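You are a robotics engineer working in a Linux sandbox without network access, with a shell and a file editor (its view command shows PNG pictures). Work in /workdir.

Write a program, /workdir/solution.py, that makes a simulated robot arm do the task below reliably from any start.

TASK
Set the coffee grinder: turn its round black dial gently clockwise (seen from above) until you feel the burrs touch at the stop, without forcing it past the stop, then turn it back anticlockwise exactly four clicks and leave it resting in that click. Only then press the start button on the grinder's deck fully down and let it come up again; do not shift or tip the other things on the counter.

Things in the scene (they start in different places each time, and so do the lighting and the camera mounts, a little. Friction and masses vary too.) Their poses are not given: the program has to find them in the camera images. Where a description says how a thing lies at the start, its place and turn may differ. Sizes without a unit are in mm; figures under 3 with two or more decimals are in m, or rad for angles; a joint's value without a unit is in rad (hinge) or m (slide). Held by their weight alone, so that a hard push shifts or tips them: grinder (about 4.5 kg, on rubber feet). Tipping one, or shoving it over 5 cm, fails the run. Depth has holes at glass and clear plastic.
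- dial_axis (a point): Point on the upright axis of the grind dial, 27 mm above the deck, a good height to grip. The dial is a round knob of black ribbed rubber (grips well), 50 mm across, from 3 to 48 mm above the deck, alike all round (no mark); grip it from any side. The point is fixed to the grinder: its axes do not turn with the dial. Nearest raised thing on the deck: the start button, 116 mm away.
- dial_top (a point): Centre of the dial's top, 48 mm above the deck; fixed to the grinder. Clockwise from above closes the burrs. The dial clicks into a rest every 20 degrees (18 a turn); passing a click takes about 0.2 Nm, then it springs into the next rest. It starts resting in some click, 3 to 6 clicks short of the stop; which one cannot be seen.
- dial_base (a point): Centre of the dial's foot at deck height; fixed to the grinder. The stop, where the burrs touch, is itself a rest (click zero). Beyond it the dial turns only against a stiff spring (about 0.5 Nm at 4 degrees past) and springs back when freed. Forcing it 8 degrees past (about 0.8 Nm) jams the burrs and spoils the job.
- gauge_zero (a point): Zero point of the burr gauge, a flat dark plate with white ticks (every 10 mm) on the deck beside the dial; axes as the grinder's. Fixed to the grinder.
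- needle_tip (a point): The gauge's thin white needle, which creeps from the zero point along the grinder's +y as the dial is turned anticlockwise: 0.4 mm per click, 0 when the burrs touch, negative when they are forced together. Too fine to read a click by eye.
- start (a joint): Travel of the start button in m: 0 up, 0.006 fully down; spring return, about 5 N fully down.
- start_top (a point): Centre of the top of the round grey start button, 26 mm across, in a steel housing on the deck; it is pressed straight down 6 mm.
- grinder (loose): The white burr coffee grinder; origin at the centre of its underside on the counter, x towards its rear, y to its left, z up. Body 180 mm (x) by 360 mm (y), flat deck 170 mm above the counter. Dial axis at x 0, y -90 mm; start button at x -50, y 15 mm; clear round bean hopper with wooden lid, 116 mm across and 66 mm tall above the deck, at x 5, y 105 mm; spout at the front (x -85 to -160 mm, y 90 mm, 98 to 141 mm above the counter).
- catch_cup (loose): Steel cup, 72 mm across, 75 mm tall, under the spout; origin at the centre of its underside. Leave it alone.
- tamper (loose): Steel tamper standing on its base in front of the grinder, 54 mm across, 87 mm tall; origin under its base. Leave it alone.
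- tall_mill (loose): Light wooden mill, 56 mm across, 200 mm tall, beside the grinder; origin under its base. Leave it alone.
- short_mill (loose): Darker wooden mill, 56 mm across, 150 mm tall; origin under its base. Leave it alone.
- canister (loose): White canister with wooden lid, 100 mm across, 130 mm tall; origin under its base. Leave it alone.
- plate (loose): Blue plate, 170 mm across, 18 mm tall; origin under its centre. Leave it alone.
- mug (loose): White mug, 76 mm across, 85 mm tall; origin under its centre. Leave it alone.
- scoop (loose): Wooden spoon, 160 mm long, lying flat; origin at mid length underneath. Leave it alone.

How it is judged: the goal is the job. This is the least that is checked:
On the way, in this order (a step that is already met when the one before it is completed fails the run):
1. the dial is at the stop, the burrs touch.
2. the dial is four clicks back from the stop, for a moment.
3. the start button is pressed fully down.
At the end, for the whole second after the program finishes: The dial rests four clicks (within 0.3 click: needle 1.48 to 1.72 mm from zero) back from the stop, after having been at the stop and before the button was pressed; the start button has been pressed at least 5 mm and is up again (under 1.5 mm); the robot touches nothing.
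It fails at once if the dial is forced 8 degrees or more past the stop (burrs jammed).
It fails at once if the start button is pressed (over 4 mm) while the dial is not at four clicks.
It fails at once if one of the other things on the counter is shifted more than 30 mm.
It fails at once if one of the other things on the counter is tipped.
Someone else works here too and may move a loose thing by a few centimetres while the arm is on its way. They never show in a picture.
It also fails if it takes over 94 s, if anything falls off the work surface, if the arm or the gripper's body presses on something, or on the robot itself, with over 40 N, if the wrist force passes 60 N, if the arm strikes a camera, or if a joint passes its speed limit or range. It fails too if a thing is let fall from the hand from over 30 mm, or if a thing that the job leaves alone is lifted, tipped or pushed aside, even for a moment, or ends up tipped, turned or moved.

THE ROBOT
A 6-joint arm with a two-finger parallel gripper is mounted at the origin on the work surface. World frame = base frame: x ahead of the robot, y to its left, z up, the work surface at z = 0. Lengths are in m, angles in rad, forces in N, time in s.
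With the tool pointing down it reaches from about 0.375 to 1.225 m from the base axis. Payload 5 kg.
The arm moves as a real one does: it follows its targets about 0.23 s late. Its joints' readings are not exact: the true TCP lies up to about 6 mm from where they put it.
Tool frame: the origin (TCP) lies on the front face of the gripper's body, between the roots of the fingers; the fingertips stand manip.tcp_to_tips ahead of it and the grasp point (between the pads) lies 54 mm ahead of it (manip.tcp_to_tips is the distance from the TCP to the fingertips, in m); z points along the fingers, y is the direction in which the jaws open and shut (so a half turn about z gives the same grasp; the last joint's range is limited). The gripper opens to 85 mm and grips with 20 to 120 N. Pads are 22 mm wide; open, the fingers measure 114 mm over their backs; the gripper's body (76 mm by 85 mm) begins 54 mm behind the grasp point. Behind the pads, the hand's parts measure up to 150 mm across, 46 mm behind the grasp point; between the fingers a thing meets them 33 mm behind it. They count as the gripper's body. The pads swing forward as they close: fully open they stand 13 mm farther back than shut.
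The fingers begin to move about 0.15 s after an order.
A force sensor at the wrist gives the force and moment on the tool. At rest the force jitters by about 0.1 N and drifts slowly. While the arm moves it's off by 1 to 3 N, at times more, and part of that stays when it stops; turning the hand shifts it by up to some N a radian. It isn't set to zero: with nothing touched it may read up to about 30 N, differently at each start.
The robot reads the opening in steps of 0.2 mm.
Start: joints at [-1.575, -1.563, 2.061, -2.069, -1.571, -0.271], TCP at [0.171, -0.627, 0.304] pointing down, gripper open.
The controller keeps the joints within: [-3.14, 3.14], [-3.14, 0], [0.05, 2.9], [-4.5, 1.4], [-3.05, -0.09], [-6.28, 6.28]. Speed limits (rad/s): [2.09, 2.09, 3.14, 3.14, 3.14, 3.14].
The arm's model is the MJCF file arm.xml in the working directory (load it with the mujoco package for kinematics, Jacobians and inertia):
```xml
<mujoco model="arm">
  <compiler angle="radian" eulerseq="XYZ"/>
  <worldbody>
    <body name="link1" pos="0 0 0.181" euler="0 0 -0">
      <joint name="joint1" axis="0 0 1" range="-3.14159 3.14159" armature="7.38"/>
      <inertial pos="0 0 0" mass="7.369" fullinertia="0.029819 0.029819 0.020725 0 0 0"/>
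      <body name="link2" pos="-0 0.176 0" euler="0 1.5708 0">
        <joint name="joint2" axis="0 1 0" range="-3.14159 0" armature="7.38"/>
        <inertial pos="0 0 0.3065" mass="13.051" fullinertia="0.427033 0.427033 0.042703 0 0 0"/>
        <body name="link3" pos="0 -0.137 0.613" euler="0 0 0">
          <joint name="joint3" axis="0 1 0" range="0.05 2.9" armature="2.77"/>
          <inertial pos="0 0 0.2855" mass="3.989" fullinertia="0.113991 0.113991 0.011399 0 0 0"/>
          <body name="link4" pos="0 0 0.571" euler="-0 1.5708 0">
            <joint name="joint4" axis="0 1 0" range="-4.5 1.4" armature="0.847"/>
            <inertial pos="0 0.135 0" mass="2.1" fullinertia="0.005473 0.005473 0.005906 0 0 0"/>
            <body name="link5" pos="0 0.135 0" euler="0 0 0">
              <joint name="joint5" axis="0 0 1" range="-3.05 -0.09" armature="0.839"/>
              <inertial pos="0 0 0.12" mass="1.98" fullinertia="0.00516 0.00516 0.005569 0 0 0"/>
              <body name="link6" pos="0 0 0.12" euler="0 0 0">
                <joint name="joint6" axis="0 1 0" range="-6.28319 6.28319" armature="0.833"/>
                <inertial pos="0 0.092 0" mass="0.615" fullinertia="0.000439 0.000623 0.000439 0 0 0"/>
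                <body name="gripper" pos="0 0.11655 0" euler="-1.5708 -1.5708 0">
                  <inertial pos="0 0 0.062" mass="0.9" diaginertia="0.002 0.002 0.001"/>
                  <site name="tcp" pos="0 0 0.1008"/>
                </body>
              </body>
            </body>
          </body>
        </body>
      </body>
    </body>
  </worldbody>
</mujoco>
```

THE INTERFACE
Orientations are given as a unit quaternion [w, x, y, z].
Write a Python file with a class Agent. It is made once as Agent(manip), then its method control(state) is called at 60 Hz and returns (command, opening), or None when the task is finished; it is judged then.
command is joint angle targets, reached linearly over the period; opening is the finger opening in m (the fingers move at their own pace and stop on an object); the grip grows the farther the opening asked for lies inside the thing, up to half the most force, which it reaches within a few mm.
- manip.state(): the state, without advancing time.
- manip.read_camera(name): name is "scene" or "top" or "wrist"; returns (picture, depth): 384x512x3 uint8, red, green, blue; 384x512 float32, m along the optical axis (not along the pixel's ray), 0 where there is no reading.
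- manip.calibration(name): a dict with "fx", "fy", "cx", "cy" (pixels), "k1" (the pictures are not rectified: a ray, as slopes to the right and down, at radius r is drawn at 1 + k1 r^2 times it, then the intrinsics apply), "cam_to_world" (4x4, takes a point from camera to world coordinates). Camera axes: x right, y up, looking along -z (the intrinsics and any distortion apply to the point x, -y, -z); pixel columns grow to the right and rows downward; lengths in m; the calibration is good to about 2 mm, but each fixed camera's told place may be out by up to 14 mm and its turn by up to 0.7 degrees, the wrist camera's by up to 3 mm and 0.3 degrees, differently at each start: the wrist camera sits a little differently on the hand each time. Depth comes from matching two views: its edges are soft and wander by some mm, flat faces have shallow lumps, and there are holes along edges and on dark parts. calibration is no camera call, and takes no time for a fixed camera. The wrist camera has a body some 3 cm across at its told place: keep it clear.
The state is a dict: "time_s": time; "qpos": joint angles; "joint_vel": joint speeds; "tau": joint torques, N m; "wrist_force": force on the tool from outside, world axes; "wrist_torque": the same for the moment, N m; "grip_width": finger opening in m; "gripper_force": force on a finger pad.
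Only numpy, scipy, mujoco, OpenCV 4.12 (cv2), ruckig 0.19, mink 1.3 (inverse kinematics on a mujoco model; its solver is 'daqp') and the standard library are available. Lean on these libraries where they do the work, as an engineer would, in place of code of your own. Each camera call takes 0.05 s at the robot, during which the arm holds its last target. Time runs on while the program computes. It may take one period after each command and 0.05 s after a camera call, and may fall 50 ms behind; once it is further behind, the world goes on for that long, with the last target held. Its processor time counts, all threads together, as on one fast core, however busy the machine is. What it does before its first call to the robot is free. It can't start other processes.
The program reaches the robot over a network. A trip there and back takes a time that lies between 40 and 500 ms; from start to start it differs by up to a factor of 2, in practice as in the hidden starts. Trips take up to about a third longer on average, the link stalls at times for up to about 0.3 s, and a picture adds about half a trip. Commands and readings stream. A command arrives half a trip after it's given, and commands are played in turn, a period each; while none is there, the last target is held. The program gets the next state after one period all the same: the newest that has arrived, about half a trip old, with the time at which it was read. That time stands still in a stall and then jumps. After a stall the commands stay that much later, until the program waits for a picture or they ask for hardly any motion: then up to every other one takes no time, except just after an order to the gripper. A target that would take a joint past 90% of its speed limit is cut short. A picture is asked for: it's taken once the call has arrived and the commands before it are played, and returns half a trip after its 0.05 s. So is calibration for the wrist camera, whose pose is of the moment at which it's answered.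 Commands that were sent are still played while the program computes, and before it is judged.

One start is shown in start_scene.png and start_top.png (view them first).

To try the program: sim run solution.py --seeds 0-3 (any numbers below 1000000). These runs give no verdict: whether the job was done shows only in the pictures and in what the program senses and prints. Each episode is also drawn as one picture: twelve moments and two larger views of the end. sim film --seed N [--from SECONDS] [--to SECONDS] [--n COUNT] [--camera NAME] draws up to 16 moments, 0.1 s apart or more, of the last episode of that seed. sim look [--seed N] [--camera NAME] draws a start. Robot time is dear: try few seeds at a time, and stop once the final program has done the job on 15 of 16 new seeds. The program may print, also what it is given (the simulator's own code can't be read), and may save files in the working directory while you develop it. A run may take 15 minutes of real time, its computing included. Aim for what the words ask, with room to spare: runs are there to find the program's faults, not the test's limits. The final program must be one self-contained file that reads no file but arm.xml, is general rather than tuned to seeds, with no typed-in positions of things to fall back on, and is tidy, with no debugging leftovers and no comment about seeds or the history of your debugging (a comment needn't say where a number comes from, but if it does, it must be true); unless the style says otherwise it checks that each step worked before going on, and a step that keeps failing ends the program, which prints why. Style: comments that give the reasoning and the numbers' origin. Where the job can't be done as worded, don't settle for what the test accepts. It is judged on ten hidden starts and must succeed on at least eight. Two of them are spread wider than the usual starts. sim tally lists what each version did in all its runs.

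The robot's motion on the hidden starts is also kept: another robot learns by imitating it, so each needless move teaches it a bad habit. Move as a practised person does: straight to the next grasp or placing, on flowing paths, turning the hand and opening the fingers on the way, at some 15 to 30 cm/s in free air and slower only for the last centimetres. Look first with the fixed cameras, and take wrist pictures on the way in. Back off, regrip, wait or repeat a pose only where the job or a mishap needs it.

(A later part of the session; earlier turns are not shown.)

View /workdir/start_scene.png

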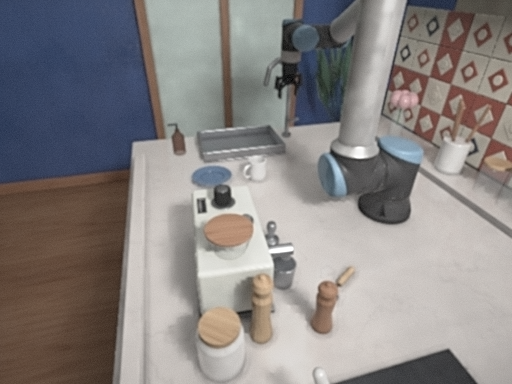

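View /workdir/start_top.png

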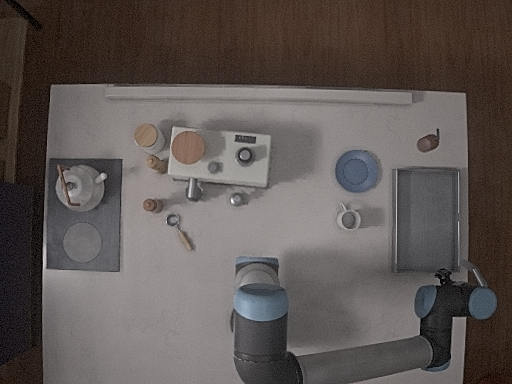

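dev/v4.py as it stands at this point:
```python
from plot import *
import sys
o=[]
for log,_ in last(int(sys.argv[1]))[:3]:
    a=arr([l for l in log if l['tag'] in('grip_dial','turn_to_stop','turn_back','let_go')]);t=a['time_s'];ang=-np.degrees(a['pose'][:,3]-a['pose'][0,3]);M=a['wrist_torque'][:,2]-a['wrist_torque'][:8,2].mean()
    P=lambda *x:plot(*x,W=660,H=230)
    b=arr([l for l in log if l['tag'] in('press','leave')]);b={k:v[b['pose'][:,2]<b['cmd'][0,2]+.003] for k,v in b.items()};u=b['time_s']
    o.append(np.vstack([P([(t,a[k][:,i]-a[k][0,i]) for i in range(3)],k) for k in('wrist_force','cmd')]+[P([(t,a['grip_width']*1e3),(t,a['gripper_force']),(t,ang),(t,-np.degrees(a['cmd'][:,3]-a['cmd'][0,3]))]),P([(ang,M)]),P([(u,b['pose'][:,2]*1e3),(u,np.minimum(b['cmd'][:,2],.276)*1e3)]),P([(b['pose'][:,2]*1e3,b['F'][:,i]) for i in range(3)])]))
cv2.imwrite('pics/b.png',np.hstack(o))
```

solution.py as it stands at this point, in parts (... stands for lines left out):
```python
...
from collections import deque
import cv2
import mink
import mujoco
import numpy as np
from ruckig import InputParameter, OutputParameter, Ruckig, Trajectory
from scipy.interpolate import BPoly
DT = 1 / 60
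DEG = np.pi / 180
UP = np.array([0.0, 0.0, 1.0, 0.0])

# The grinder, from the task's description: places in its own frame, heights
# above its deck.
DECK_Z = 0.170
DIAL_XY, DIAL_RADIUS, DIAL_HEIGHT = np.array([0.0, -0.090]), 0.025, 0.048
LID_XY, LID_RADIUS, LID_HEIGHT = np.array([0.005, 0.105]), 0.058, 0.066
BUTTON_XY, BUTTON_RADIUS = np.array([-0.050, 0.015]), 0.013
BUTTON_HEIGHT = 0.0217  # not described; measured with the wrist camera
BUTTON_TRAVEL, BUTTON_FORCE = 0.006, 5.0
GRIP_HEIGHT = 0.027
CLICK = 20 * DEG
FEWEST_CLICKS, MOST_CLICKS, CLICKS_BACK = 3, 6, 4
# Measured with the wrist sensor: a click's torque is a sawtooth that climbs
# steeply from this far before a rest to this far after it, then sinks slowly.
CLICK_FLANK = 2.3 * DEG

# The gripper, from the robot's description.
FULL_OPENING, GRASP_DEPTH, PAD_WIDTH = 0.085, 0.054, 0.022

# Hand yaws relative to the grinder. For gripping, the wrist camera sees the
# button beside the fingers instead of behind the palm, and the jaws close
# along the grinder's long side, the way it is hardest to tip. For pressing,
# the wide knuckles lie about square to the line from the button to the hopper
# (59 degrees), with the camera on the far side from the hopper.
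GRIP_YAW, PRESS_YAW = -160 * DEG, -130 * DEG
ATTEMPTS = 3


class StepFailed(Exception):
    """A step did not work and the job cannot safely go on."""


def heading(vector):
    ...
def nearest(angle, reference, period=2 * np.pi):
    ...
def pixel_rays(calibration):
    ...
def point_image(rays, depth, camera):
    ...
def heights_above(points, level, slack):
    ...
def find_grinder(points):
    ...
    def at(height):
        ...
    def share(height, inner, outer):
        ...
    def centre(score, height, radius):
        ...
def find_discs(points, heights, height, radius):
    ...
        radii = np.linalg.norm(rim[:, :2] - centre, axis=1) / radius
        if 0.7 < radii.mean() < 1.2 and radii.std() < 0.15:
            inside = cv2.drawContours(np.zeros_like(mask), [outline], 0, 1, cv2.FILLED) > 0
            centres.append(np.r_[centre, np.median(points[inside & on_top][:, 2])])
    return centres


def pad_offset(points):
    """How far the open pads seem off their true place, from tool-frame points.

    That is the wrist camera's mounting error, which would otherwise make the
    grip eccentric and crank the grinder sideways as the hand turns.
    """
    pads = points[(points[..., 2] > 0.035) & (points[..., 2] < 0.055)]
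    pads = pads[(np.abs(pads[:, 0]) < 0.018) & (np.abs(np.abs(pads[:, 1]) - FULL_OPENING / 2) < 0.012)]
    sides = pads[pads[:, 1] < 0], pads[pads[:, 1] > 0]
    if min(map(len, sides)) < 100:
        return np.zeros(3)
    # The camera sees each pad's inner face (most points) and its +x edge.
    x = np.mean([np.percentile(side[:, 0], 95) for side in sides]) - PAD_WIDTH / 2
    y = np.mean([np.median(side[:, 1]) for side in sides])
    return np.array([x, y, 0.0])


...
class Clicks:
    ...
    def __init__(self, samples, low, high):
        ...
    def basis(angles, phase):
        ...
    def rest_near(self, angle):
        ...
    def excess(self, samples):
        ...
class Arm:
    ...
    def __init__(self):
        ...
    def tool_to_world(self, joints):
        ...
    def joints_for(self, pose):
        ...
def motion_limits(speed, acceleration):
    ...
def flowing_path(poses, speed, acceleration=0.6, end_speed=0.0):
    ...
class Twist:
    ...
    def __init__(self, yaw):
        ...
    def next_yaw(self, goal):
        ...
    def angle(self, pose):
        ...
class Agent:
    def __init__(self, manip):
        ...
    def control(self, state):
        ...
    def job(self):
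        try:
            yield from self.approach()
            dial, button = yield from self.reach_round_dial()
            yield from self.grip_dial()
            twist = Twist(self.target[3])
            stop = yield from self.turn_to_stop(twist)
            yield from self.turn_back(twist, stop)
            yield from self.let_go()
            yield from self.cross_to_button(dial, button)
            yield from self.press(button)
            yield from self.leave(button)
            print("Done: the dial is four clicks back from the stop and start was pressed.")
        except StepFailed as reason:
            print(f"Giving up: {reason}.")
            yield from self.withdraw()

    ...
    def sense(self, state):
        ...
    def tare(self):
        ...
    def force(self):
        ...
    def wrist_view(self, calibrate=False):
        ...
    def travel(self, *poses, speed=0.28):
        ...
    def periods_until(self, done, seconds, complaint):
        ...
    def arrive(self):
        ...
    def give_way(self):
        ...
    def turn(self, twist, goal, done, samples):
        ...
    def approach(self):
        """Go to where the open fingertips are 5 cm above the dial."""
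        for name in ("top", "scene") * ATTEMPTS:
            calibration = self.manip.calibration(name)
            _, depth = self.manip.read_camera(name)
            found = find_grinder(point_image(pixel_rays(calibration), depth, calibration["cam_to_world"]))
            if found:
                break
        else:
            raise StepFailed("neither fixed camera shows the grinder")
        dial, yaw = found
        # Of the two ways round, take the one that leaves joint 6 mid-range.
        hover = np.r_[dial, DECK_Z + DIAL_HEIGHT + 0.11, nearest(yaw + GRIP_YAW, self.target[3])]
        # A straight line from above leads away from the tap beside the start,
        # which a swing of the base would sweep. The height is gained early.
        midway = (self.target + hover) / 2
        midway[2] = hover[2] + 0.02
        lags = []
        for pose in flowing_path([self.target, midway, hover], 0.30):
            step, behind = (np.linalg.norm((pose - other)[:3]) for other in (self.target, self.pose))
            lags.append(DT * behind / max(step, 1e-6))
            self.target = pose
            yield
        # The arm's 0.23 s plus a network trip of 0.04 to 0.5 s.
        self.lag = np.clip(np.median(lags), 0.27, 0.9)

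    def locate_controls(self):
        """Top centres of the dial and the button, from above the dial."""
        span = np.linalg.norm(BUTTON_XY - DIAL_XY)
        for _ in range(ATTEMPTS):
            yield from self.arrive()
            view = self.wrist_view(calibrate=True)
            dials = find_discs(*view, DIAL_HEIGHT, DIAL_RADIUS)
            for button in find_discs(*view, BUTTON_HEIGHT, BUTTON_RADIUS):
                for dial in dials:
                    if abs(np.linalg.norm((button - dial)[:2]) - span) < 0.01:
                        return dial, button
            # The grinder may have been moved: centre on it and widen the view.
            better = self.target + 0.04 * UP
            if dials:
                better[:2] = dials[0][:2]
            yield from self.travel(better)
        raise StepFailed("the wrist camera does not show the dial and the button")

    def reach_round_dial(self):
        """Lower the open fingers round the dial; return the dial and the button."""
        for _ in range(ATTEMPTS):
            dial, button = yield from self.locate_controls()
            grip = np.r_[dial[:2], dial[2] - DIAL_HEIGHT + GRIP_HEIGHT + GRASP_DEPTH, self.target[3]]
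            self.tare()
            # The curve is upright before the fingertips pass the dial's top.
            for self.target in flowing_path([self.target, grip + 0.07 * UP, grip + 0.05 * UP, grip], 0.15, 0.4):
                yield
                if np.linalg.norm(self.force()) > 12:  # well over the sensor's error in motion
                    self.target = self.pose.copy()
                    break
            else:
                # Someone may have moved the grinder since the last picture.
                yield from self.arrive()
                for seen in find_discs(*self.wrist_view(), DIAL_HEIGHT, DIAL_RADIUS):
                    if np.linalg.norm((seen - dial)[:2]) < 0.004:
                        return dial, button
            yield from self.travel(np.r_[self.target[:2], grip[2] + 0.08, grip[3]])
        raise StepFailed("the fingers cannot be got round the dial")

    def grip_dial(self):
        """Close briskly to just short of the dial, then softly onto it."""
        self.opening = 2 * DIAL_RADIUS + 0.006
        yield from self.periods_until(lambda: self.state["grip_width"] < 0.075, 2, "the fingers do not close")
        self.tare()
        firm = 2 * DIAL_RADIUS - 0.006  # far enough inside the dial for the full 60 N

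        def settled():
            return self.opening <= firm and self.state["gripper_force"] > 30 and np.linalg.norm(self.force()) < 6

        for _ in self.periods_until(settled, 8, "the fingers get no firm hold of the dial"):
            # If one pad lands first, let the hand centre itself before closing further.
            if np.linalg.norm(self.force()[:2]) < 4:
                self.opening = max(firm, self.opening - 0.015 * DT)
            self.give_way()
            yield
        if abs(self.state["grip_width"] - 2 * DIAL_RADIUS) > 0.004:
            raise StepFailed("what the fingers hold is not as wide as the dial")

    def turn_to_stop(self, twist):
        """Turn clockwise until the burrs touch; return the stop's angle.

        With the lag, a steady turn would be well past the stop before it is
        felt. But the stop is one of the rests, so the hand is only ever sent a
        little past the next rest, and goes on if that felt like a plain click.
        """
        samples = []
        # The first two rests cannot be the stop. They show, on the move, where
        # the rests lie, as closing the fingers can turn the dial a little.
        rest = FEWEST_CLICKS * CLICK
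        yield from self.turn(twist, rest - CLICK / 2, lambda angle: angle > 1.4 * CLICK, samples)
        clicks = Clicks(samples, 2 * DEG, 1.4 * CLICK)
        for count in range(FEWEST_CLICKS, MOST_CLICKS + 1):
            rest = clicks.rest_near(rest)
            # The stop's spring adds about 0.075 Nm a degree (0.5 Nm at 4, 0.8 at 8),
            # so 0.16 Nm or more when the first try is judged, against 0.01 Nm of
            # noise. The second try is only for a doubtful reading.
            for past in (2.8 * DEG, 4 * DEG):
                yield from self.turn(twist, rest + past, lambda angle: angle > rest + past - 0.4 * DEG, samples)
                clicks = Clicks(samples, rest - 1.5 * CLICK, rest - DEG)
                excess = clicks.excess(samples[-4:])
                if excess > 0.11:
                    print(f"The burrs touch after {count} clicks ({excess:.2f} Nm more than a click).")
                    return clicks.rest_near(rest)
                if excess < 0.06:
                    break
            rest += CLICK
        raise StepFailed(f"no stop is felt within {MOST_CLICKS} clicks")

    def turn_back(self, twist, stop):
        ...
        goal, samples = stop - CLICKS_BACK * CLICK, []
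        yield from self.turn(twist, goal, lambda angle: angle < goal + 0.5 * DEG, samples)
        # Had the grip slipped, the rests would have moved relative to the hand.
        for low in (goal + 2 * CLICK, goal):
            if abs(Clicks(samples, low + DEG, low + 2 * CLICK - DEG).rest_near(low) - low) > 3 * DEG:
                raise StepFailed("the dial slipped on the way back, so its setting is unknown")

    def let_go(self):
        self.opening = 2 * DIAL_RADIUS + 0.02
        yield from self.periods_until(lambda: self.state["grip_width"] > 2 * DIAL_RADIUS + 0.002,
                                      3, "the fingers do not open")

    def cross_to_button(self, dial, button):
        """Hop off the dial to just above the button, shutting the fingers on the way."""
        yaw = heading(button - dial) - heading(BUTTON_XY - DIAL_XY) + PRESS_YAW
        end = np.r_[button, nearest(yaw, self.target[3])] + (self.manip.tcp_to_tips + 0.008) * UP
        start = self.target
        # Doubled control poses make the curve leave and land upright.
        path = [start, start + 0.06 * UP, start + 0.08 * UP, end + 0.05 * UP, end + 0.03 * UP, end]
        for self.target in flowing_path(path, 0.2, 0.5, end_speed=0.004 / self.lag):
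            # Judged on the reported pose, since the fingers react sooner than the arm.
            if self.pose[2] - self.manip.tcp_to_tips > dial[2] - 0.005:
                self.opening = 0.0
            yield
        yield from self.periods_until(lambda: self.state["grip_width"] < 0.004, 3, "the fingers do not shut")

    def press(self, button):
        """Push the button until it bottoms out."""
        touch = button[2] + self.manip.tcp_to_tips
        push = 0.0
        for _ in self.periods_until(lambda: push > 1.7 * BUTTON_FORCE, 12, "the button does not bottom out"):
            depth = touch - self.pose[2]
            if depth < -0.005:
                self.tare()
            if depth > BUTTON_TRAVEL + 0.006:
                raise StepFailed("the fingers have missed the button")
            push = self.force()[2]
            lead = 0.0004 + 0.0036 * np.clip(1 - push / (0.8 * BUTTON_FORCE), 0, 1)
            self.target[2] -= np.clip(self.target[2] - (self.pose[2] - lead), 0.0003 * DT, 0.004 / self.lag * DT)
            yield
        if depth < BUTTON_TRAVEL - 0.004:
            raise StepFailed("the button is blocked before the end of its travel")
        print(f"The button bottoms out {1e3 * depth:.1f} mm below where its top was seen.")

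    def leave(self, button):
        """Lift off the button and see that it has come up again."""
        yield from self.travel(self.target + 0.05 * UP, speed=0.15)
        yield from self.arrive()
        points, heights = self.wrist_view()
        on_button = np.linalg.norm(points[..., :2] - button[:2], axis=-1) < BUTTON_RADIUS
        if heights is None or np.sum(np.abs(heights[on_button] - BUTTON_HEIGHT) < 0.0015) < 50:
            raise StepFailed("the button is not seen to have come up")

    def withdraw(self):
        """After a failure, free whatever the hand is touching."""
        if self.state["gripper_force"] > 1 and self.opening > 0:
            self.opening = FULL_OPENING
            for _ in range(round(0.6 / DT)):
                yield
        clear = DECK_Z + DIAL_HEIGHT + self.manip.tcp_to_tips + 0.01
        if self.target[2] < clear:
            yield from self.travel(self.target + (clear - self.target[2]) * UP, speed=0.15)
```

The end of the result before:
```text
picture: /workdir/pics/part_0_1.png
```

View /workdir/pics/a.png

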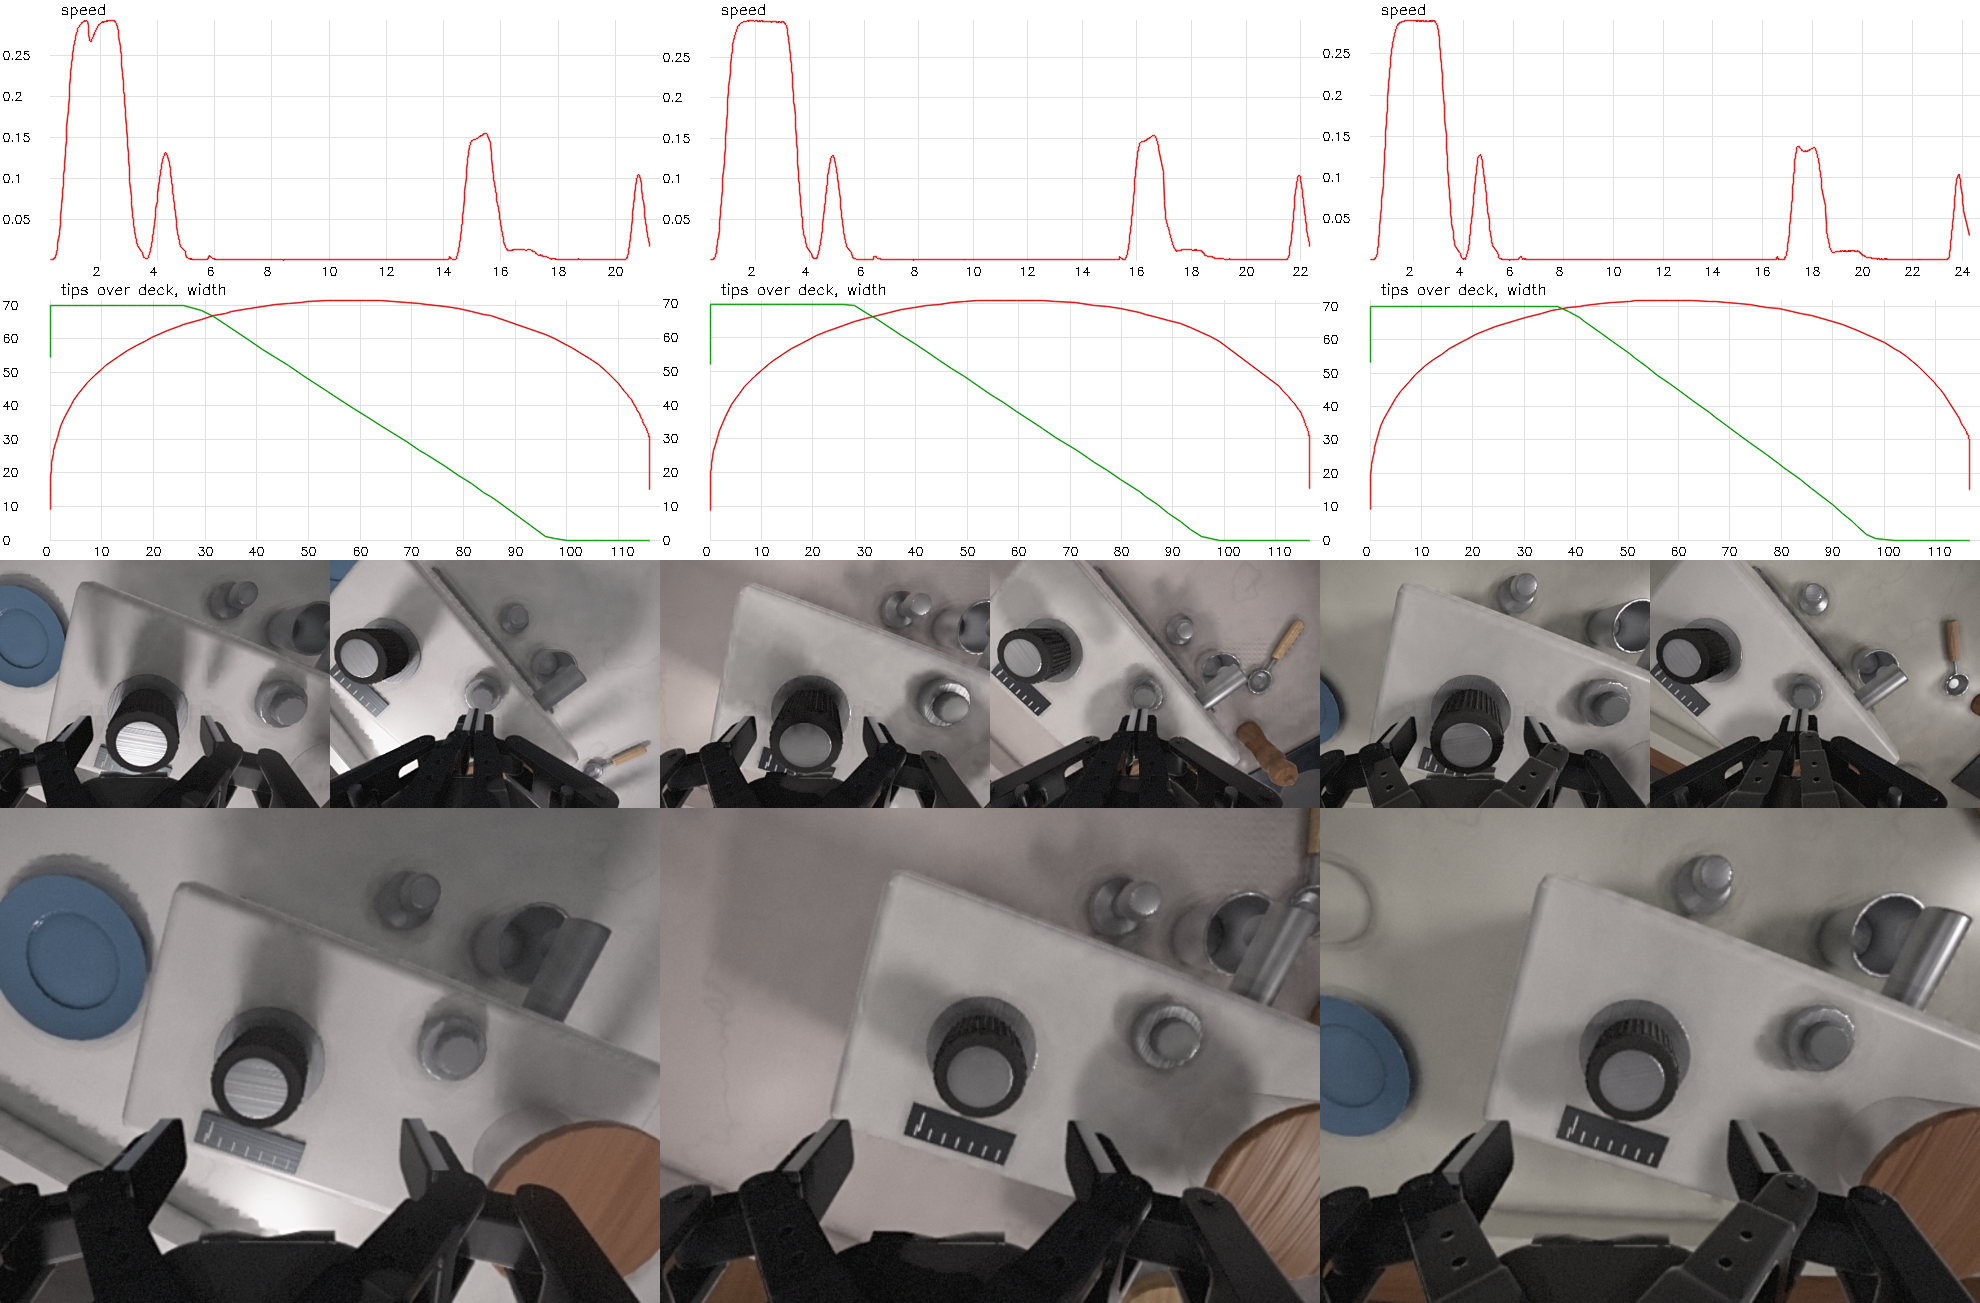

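```bash
cd /workdir; cat > dev/edit.py <<'E'
s=open('solution.py').read()
def rep(a,b):
    global s
    assert s.count(a)==1,a
    s=s.replace(a,b)
def between(a,b,new):
    global s
    i=s.index(a);j=s.index(b,i) if b else len(s)
    s=s[:i]+new+s[j:]
rep('''def pad_offset(points):''','''def find_controls(points, heights):
    """Top centres of the dial and the button in a wrist view; None if not seen."""
    span = np.linalg.norm(BUTTON_XY - DIAL_XY)
    dials = find_discs(points, heights, DIAL_HEIGHT, DIAL_RADIUS)
    for button in find_discs(points, heights, BUTTON_HEIGHT, BUTTON_RADIUS):
        for dial in dials:
            if abs(np.linalg.norm((button - dial)[:2]) - span) < 0.01:
                return dial, button
    return (dials[0] if dials else None), None


def pad_offset(points):''')
rep('''BUTTON_HEIGHT = 0.0217  # not described; measured with the wrist camera
BUTTON_TRAVEL, BUTTON_FORCE = 0.006, 5.0
''','''BUTTON_TRAVEL, BUTTON_FORCE = 0.006, 5.0
BUTTON_HEIGHT = 0.0217  # not described; measured with the wrist camera
BUTTON_PRELOAD = 2.0  # force at which it starts to move; measured with the wrist sensor
''')
rep('''ATTEMPTS = 3
''','''# TCP height for the first wrist picture: open fingertips 5 cm above the dial.
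HOVER_Z = DECK_Z + DIAL_HEIGHT + 0.11
ATTEMPTS = 3
''')
rep('''            yield from self.cross_to_button(dial, button)
            yield from self.press(button)
            yield from self.leave(button)
''','''            yield from self.press_start(dial, button)
''')
rep('''        # Of the two ways round, take the one that leaves joint 6 mid-range.
        hover = np.r_[dial, DECK_Z + DIAL_HEIGHT + 0.11, nearest(yaw + GRIP_YAW, self.target[3])]
        # A straight line from above leads away from the tap beside the start,
        # which a swing of the base would sweep. The height is gained early.
''','''        hover = np.r_[dial, HOVER_Z, nearest(yaw + GRIP_YAW, self.target[3])]
        # Seen from above the path is straight: that leads away from the tap beside
        # the start, which a swing of the base would sweep. It gains height early.
''')
rep('''"""Go to where the open fingertips are 5 cm above the dial."""''','''"""Find the grinder and go above its dial, timing the lag on the way."""''')
between('    def locate_controls(self):','    def turn_to_stop','''    def locate_controls(self):
        """Top centres of the dial and the button, from above with open fingers."""
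        for _ in range(ATTEMPTS):
            yield from self.arrive()
            dial, button = find_controls(*self.wrist_view(calibrate=True))
            if button is not None:
                return dial, button
            # The grinder may have been moved: centre on it and widen the view.
            better = self.target + 0.04 * UP
            if dial is not None:
                better[:2] = dial[:2]
            yield from self.travel(better)
        raise StepFailed("the wrist camera does not show the dial and the button")

    def reach_round_dial(self):
        """Lower the open fingers round the dial; return the dial and the button."""
        for _ in range(ATTEMPTS):
            dial, button = yield from self.locate_controls()
            grip = np.r_[dial[:2], dial[2] - DIAL_HEIGHT + GRIP_HEIGHT + GRASP_DEPTH, self.target[3]]
            self.tare()
            # The curve is upright before the fingertips pass the dial's top.
            for self.target in flowing_path([self.target, grip + 0.07 * UP, grip + 0.05 * UP, grip], 0.15, 0.4):
                yield
                if np.linalg.norm(self.force()) > 12:  # well over the sensor's error in motion
                    self.target = self.pose.copy()
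                    break
            else:
                # A second picture is sharper, and shows whether someone has moved
                # the grinder. The open pads leave 17 mm a side to correct in.
                yield from self.arrive()
                near_dial, near_button = find_controls(*self.wrist_view())
                if near_dial is not None and np.linalg.norm((near_dial - dial)[:2]) < 0.012:
                    return near_dial, (button + near_dial - dial if near_button is None else near_button)
            yield from self.travel(np.r_[self.target[:2], HOVER_Z, grip[3]])
        raise StepFailed("the fingers cannot be got round the dial")

    def grip_dial(self, dial):
        """Close briskly to just short of the dial while centring, then softly onto it."""
        centred = np.r_[dial[:2], self.target[2:]]
        self.opening = 2 * (DIAL_RADIUS + 0.002 + np.linalg.norm(centred - self.target))
        yield from self.travel(centred)
        self.tare()
        firm = 2 * DIAL_RADIUS - 0.006  # far enough inside the dial to grip with 60 N

        def settled():
            return self.opening <= firm and self.state["gripper_force"] > 30 and np.linalg.norm(self.force()) < 8

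        for _ in self.periods_until(settled, 10, "the fingers get no firm hold of the dial"):
            # If one pad lands first, let the hand centre itself before closing further.
            if np.linalg.norm(self.force()[:2]) < 5:
                self.opening = max(firm, self.opening - 0.015 * DT)
            self.give_way()
            yield
        if abs(self.state["grip_width"] - 2 * DIAL_RADIUS) > 0.004:
            raise StepFailed("what the fingers hold is not as wide as the dial")

''')
rep('yield from self.grip_dial()','yield from self.grip_dial(dial)')
between('    def let_go(self):',None,'''    def let_go(self):
        self.opening = 2 * DIAL_RADIUS + 0.025
        yield from self.periods_until(lambda: self.state["grip_width"] > 2 * DIAL_RADIUS + 0.002,
                                      3, "the fingers do not open")

    def press_start(self, dial, button):
        """Press the button with the shut fingertips; after a miss, look again."""
        for _ in range(ATTEMPTS):
            yield from self.cross_to_button(dial, button)
            if (yield from self.push_home(button)):
                yield from self.leave(button)
                return
            yield from self.travel(np.r_[self.target[:2], HOVER_Z + 0.02, self.target[3]])
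            self.opening = FULL_OPENING
            yield from self.periods_until(lambda: self.state["grip_width"] > FULL_OPENING - 0.001,
                                          3, "the fingers do not open")
            dial, button = yield from self.locate_controls()
        raise StepFailed("the button does not go fully down")

    def cross_to_button(self, dial, button):
        """Hop to 6 mm above the button, shutting the fingers on the way."""
        yaw = heading(button - dial) - heading(BUTTON_XY - DIAL_XY) + PRESS_YAW
        start = self.target
        end = np.r_[button, nearest(yaw, start[3])] + (self.manip.tcp_to_tips + 0.006) * UP
        # Two control poses over each end make the curve leave and land upright.
        path = [start, start + 0.06 * UP, start + 0.08 * UP, end + 0.05 * UP, end + 0.03 * UP, end]
        for self.target in flowing_path(path, 0.22, 0.5, end_speed=self.press_speed()):
            # Judged on the reported pose, since the fingers react sooner than the arm.
            if self.pose[2] - self.manip.tcp_to_tips > dial[2] - 0.005:
                self.opening = 0.0
            yield
        yield from self.periods_until(lambda: self.state["grip_width"] < 0.02, 3, "the fingers do not shut")

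    def press_speed(self):
        """Slow enough that the first touch is reported before the travel is used up."""
        return 0.75 * BUTTON_TRAVEL / self.lag

    def push_home(self, button):
        """Push down to a hard bottom; return whether the full travel came before it."""
        top = button[2] + self.manip.tcp_to_tips  # TCP height at the touch, as seen
        free = self.pose[2]  # last TCP height at which nothing pushed back
        in_air = list(self.forces)
        self.tare()
        # Well over the spring's 5 N, plus any error of the zero, means the bottom.
        for _ in self.periods_until(lambda: self.force()[2] > BUTTON_FORCE + 3.5, 15, "the button has no bottom"):
            if self.pose[2] < top - 2 * BUTTON_TRAVEL:
                return False
            if self.pose[2] > top + 0.003:
                # The sensor is noisy in motion, so its zero is taken over 0.4 s.
                in_air.append(self.state["wrist_force"])
                self.force_zero = np.median(in_air[-24:], axis=0)
            if self.force()[2] < 0.65 * BUTTON_PRELOAD:
                free = self.pose[2]
            # The bottom is stiff, so the last half millimetre is crept: at 0.35 mm
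            # per lag the force overshoots by only a few N.
            creep = self.target[2] < free - BUTTON_TRAVEL + 0.0008
            self.target[2] -= DT * (0.00035 / self.lag if creep else self.press_speed())
            yield
        felt, seen = free - self.pose[2], top - self.pose[2]
        print(f"Bottom after {1e3 * felt:.1f} mm of spring, {1e3 * seen:.1f} mm below the button's top as seen.")
        # The housing or the deck would be hard at once, with no spring before it.
        return felt > BUTTON_TRAVEL / 2 and seen > BUTTON_TRAVEL / 2

    def leave(self, button):
        """Lift off until the camera sees the button past the fingertips; check it is up."""
        yield from self.travel(self.target + 0.05 * UP, speed=0.15)
        yield from self.arrive()
        for _ in range(ATTEMPTS):
            points, heights = self.wrist_view()
            on_button = np.linalg.norm(points[..., :2] - button[:2], axis=-1) < BUTTON_RADIUS
            if heights is not None and np.sum(np.abs(heights[on_button] - BUTTON_HEIGHT) < 0.0015) > 200:
                return
        raise StepFailed("the button is not seen to have come up")

    def withdraw(self):
        """After a failure, free whatever the hand is touching."""
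        if 0 < self.opening < FULL_OPENING:
            self.opening = FULL_OPENING
            for _ in range(round(0.6 / DT)):
                yield
        if self.target[2] < HOVER_Z - 0.03:
            yield from self.travel(np.r_[self.target[:2], HOVER_Z, self.target[3]], speed=0.15)
''')
rep('so the last half millimetre is crept','so the last 0.8 mm is crept')
rep('''            for past in (2.8 * DEG, 4 * DEG):
                yield from self.turn(twist, rest + past, lambda angle: angle > rest + past - 0.4 * DEG, samples)
                clicks = Clicks(samples, rest - 1.5 * CLICK, rest - DEG)
                excess = clicks.excess(samples[-4:])
''','''            for past in (2.8 * DEG, 3.8 * DEG):
                yield from self.turn(twist, rest + past, lambda angle: angle > rest + past - 0.4 * DEG, samples)
                clicks = Clicks(samples, rest - 1.5 * CLICK, rest - DEG)
                rest, excess = clicks.rest_near(rest), clicks.excess(samples[-4:])
''')
rep('''                    return clicks.rest_near(rest)
                if excess < 0.06:
''','''                    return rest
                if excess < 0.06 and samples[-4][0] > rest + 1.7 * DEG:
''')
rep('''The second try is only for a doubtful reading.''','''The second try is only for a doubtful or too early reading.''')
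open('solution.py','w').write(s)
E
python dev/edit.py && sed -i "s/in('press','leave')/in('press_start',)/; s/b\['pose'\]\[:,2\]<b\['cmd'\]\[0,2\]+.003/(b['pose'][:,2]<.275)\&(b['grip_width']<.02)/" dev/v4.py
cat solution.py dev/wrap.py > dev/s.py; sim run dev/s.py --seeds 3-8; python dev/v4.py 3
```

View /workdir/pics/b.png

View /workdir/pics/part_0_1.png

```text
seed 3: ran (19.07 s)
  peaks (forces smoothed over 0.04 s; joint_speed as a share of its limit): {'wrist_N': 19.89, 'joint_speed': 0.38}
  printed:
    fixed (array([576.9, -58.1], dtype=float32), np.float64(2.9))
    pad [-0.7  1.   0. ]
    discs 0.048 [579.2 -41.7 218. ]
    discs 0.0217 [523.8  60.6 192.1]
    discs 0.048 [579.  -42.4 217.2]
    discs 0.0217 [523.6  59.3 191.3]
    at 61.8 phase -0.2 amp 0.214 excess -0.048
    at 82.2 phase 0.2 amp 0.207 excess 0.200
    The burrs touch after 4 clicks (0.20 Nm more than a click).
    Bottom after 4.6 mm of spring, 7.3 mm below the button's top as seen.
    Done: the dial is four clicks back from the stop and start was pressed.
    data/r_1799214588440019010.pkl lag 0.31 [0.0, 3.2, 5.0, 6.4, 10.1, 13.0, 13.3, 17.6]
seed 4: ran (22.07 s, 0.11 s of it while the program computed)
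  peaks (forces smoothed over 0.04 s; joint_speed as a share of its limit): {'wrist_N': 12.19, 'joint_speed': 0.43}
  printed:
    fixed (array([566.1,   1.9], dtype=float32), np.float64(11.7))
    pad [-0.4  1.   0. ]
    discs 0.048 [577.6   4.5 214.3]
    discs 0.0217 [507.3  96.3 188.6]
    discs 0.048 [577.5   3.7 213.6]
    discs 0.0217 [506.7  95.1 187.9]
    at 61.8 phase -0.2 amp 0.220 excess -0.050
    at 82.2 phase 0.2 amp 0.206 excess 0.001
    at 102.6 phase 0.2 amp 0.208 excess -0.002
    at 122.6 phase 0.0 amp 0.209 excess 0.206
    The burrs touch after 6 clicks (0.21 Nm more than a click).
    Bottom after 5.8 mm of spring, 3.8 mm below the button's top as seen.
    Done: the dial is four clicks back from the stop and start was pressed.
    data/r_1799214592444392968.pkl lag 0.34 [0.0, 3.4, 5.4, 6.7, 12.9, 15.7, 15.9, 20.6]
seed 5: ran (20.95 s, 0.1 s of it while the program computed)
  peaks (forces smoothed over 0.04 s; joint_speed as a share of its limit): {'wrist_N': 13.16, 'joint_speed': 0.35}
  printed:
    fixed (array([627.7, -92.6], dtype=float32), np.float64(10.6))
    pad [1.3 1.6 0. ]
    discs 0.048 [634.2 -88.3 215.4]
    discs 0.0217 [564.7   4.2 189.9]
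    discs 0.048 [633.9 -89.1 214.6]
    discs 0.0217 [564.3   3.2 189.2]
    at 61.8 phase -0.2 amp 0.214 excess -0.054
    at 82.2 phase 0.2 amp 0.208 excess -0.004
    at 102.6 phase 0.0 amp 0.213 excess 0.188
    The burrs touch after 5 clicks (0.19 Nm more than a click).
    Bottom after 5.9 mm of spring, 5.2 mm below the button's top as seen.
    Done: the dial is four clicks back from the stop and start was pressed.
    data/r_1799214589372929184.pkl lag 0.31 [0.0, 3.5, 5.3, 6.6, 11.6, 14.4, 14.7, 19.4]
seed 6: ran (21.84 s, 0.1 s of it while the program computed)
  peaks (forces smoothed over 0.04 s; joint_speed as a share of its limit): {'wrist_N': 11.81, 'joint_speed': 0.35}
  printed:
    fixed (array([576.4,  -3.3], dtype=float32), np.float64(15.3))
    pad [-1.   1.8  0. ]
    discs 0.048 [579.5   6.4 218.6]
    discs 0.0217 [504.3  94.4 192.8]
    discs 0.048 [579.6   5.6 218. ]
    discs 0.0217 [504.   93.6 192.2]
    at 62.0 phase 0.0 amp 0.226 excess -0.101
    at 82.6 phase 0.4 amp 0.214 excess 0.145
    The burrs touch after 4 clicks (0.15 Nm more than a click).
    Bottom after 6.0 mm of spring, 8.1 mm below the button's top as seen.
    Done: the dial is four clicks back from the stop and start was pressed.
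    data/r_1799214591530177494.pkl lag 0.52 [0.0, 3.4, 5.4, 6.9, 10.6, 13.6, 13.8, 20.1]
seed 7: ran (20.91 s, 0.11 s of it while the program computed)
  peaks (forces smoothed over 0.04 s; joint_speed as a share of its limit): {'wrist_N': 11.98, 'joint_speed': 0.34}
  printed:
    fixed (array([643.7,  75.6], dtype=float32), np.float64(11.2))
    pad [-0.9  0.1  0. ]
    discs 0.048 [640.4  80.9 217.2]
    discs 0.0217 [572.6 174.8 191.6]
    discs 0.048 [640.4  79.9 216.6]
    discs 0.0217 [571.9 173.7 191. ]
    at 62.1 phase -0.2 amp 0.219 excess -0.069
    at 82.2 phase 0.2 amp 0.211 excess 0.198
    The burrs touch after 4 clicks (0.20 Nm more than a click).
    Bottom after 5.8 mm of spring, 7.0 mm below the button's top as seen.
    Done: the dial is four clicks back from the stop and start was pressed.
    data/r_1799214631146635087.pkl lag 0.44 [0.0, 3.7, 5.7, 7.0, 10.7, 13.7, 14.0, 19.4]
seed 8: ran (20.07 s)
  peaks (forces smoothed over 0.04 s; joint_speed as a share of its limit): {'wrist_N': 13.12, 'joint_speed': 0.42}
  printed:
    fixed (array([512.,  85.], dtype=float32), np.float64(-12.5))
    pad [-1.7  0.2  0. ]
    discs 0.048 [509.2  96.1 217. ]
    discs 0.0217 [483.4 209.7 191.5]
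    discs 0.048 [508.7  95.1 216.4]
    discs 0.0217 [482.8 207.8 190.8]
    at 62.2 phase 0.0 amp 0.214 excess -0.057
    at 82.4 phase 0.6 amp 0.205 excess 0.220
    The burrs touch after 4 clicks (0.22 Nm more than a click).
    Bottom after 5.9 mm of spring, 6.7 mm below the button's top as seen.
    Done: the dial is four clicks back from the stop and start was pressed.
    data/r_1799214632106521603.pkl lag 0.30 [0.0, 3.5, 5.5, 6.9, 10.6, 13.6, 13.8, 18.6]
seed 3 drawn, picture: /workdir/pics/film_23_3.png
seed 4 drawn, picture: /workdir/pics/film_23_4.png
seed 5 drawn, picture: /workdir/pics/film_23_5.png
seed 6 drawn, picture: /workdir/pics/film_23_6.png
seed 7 drawn, picture: /workdir/pics/film_23_7.png
seed 8 drawn, picture: /workdir/pics/film_23_8.png
6 run
```

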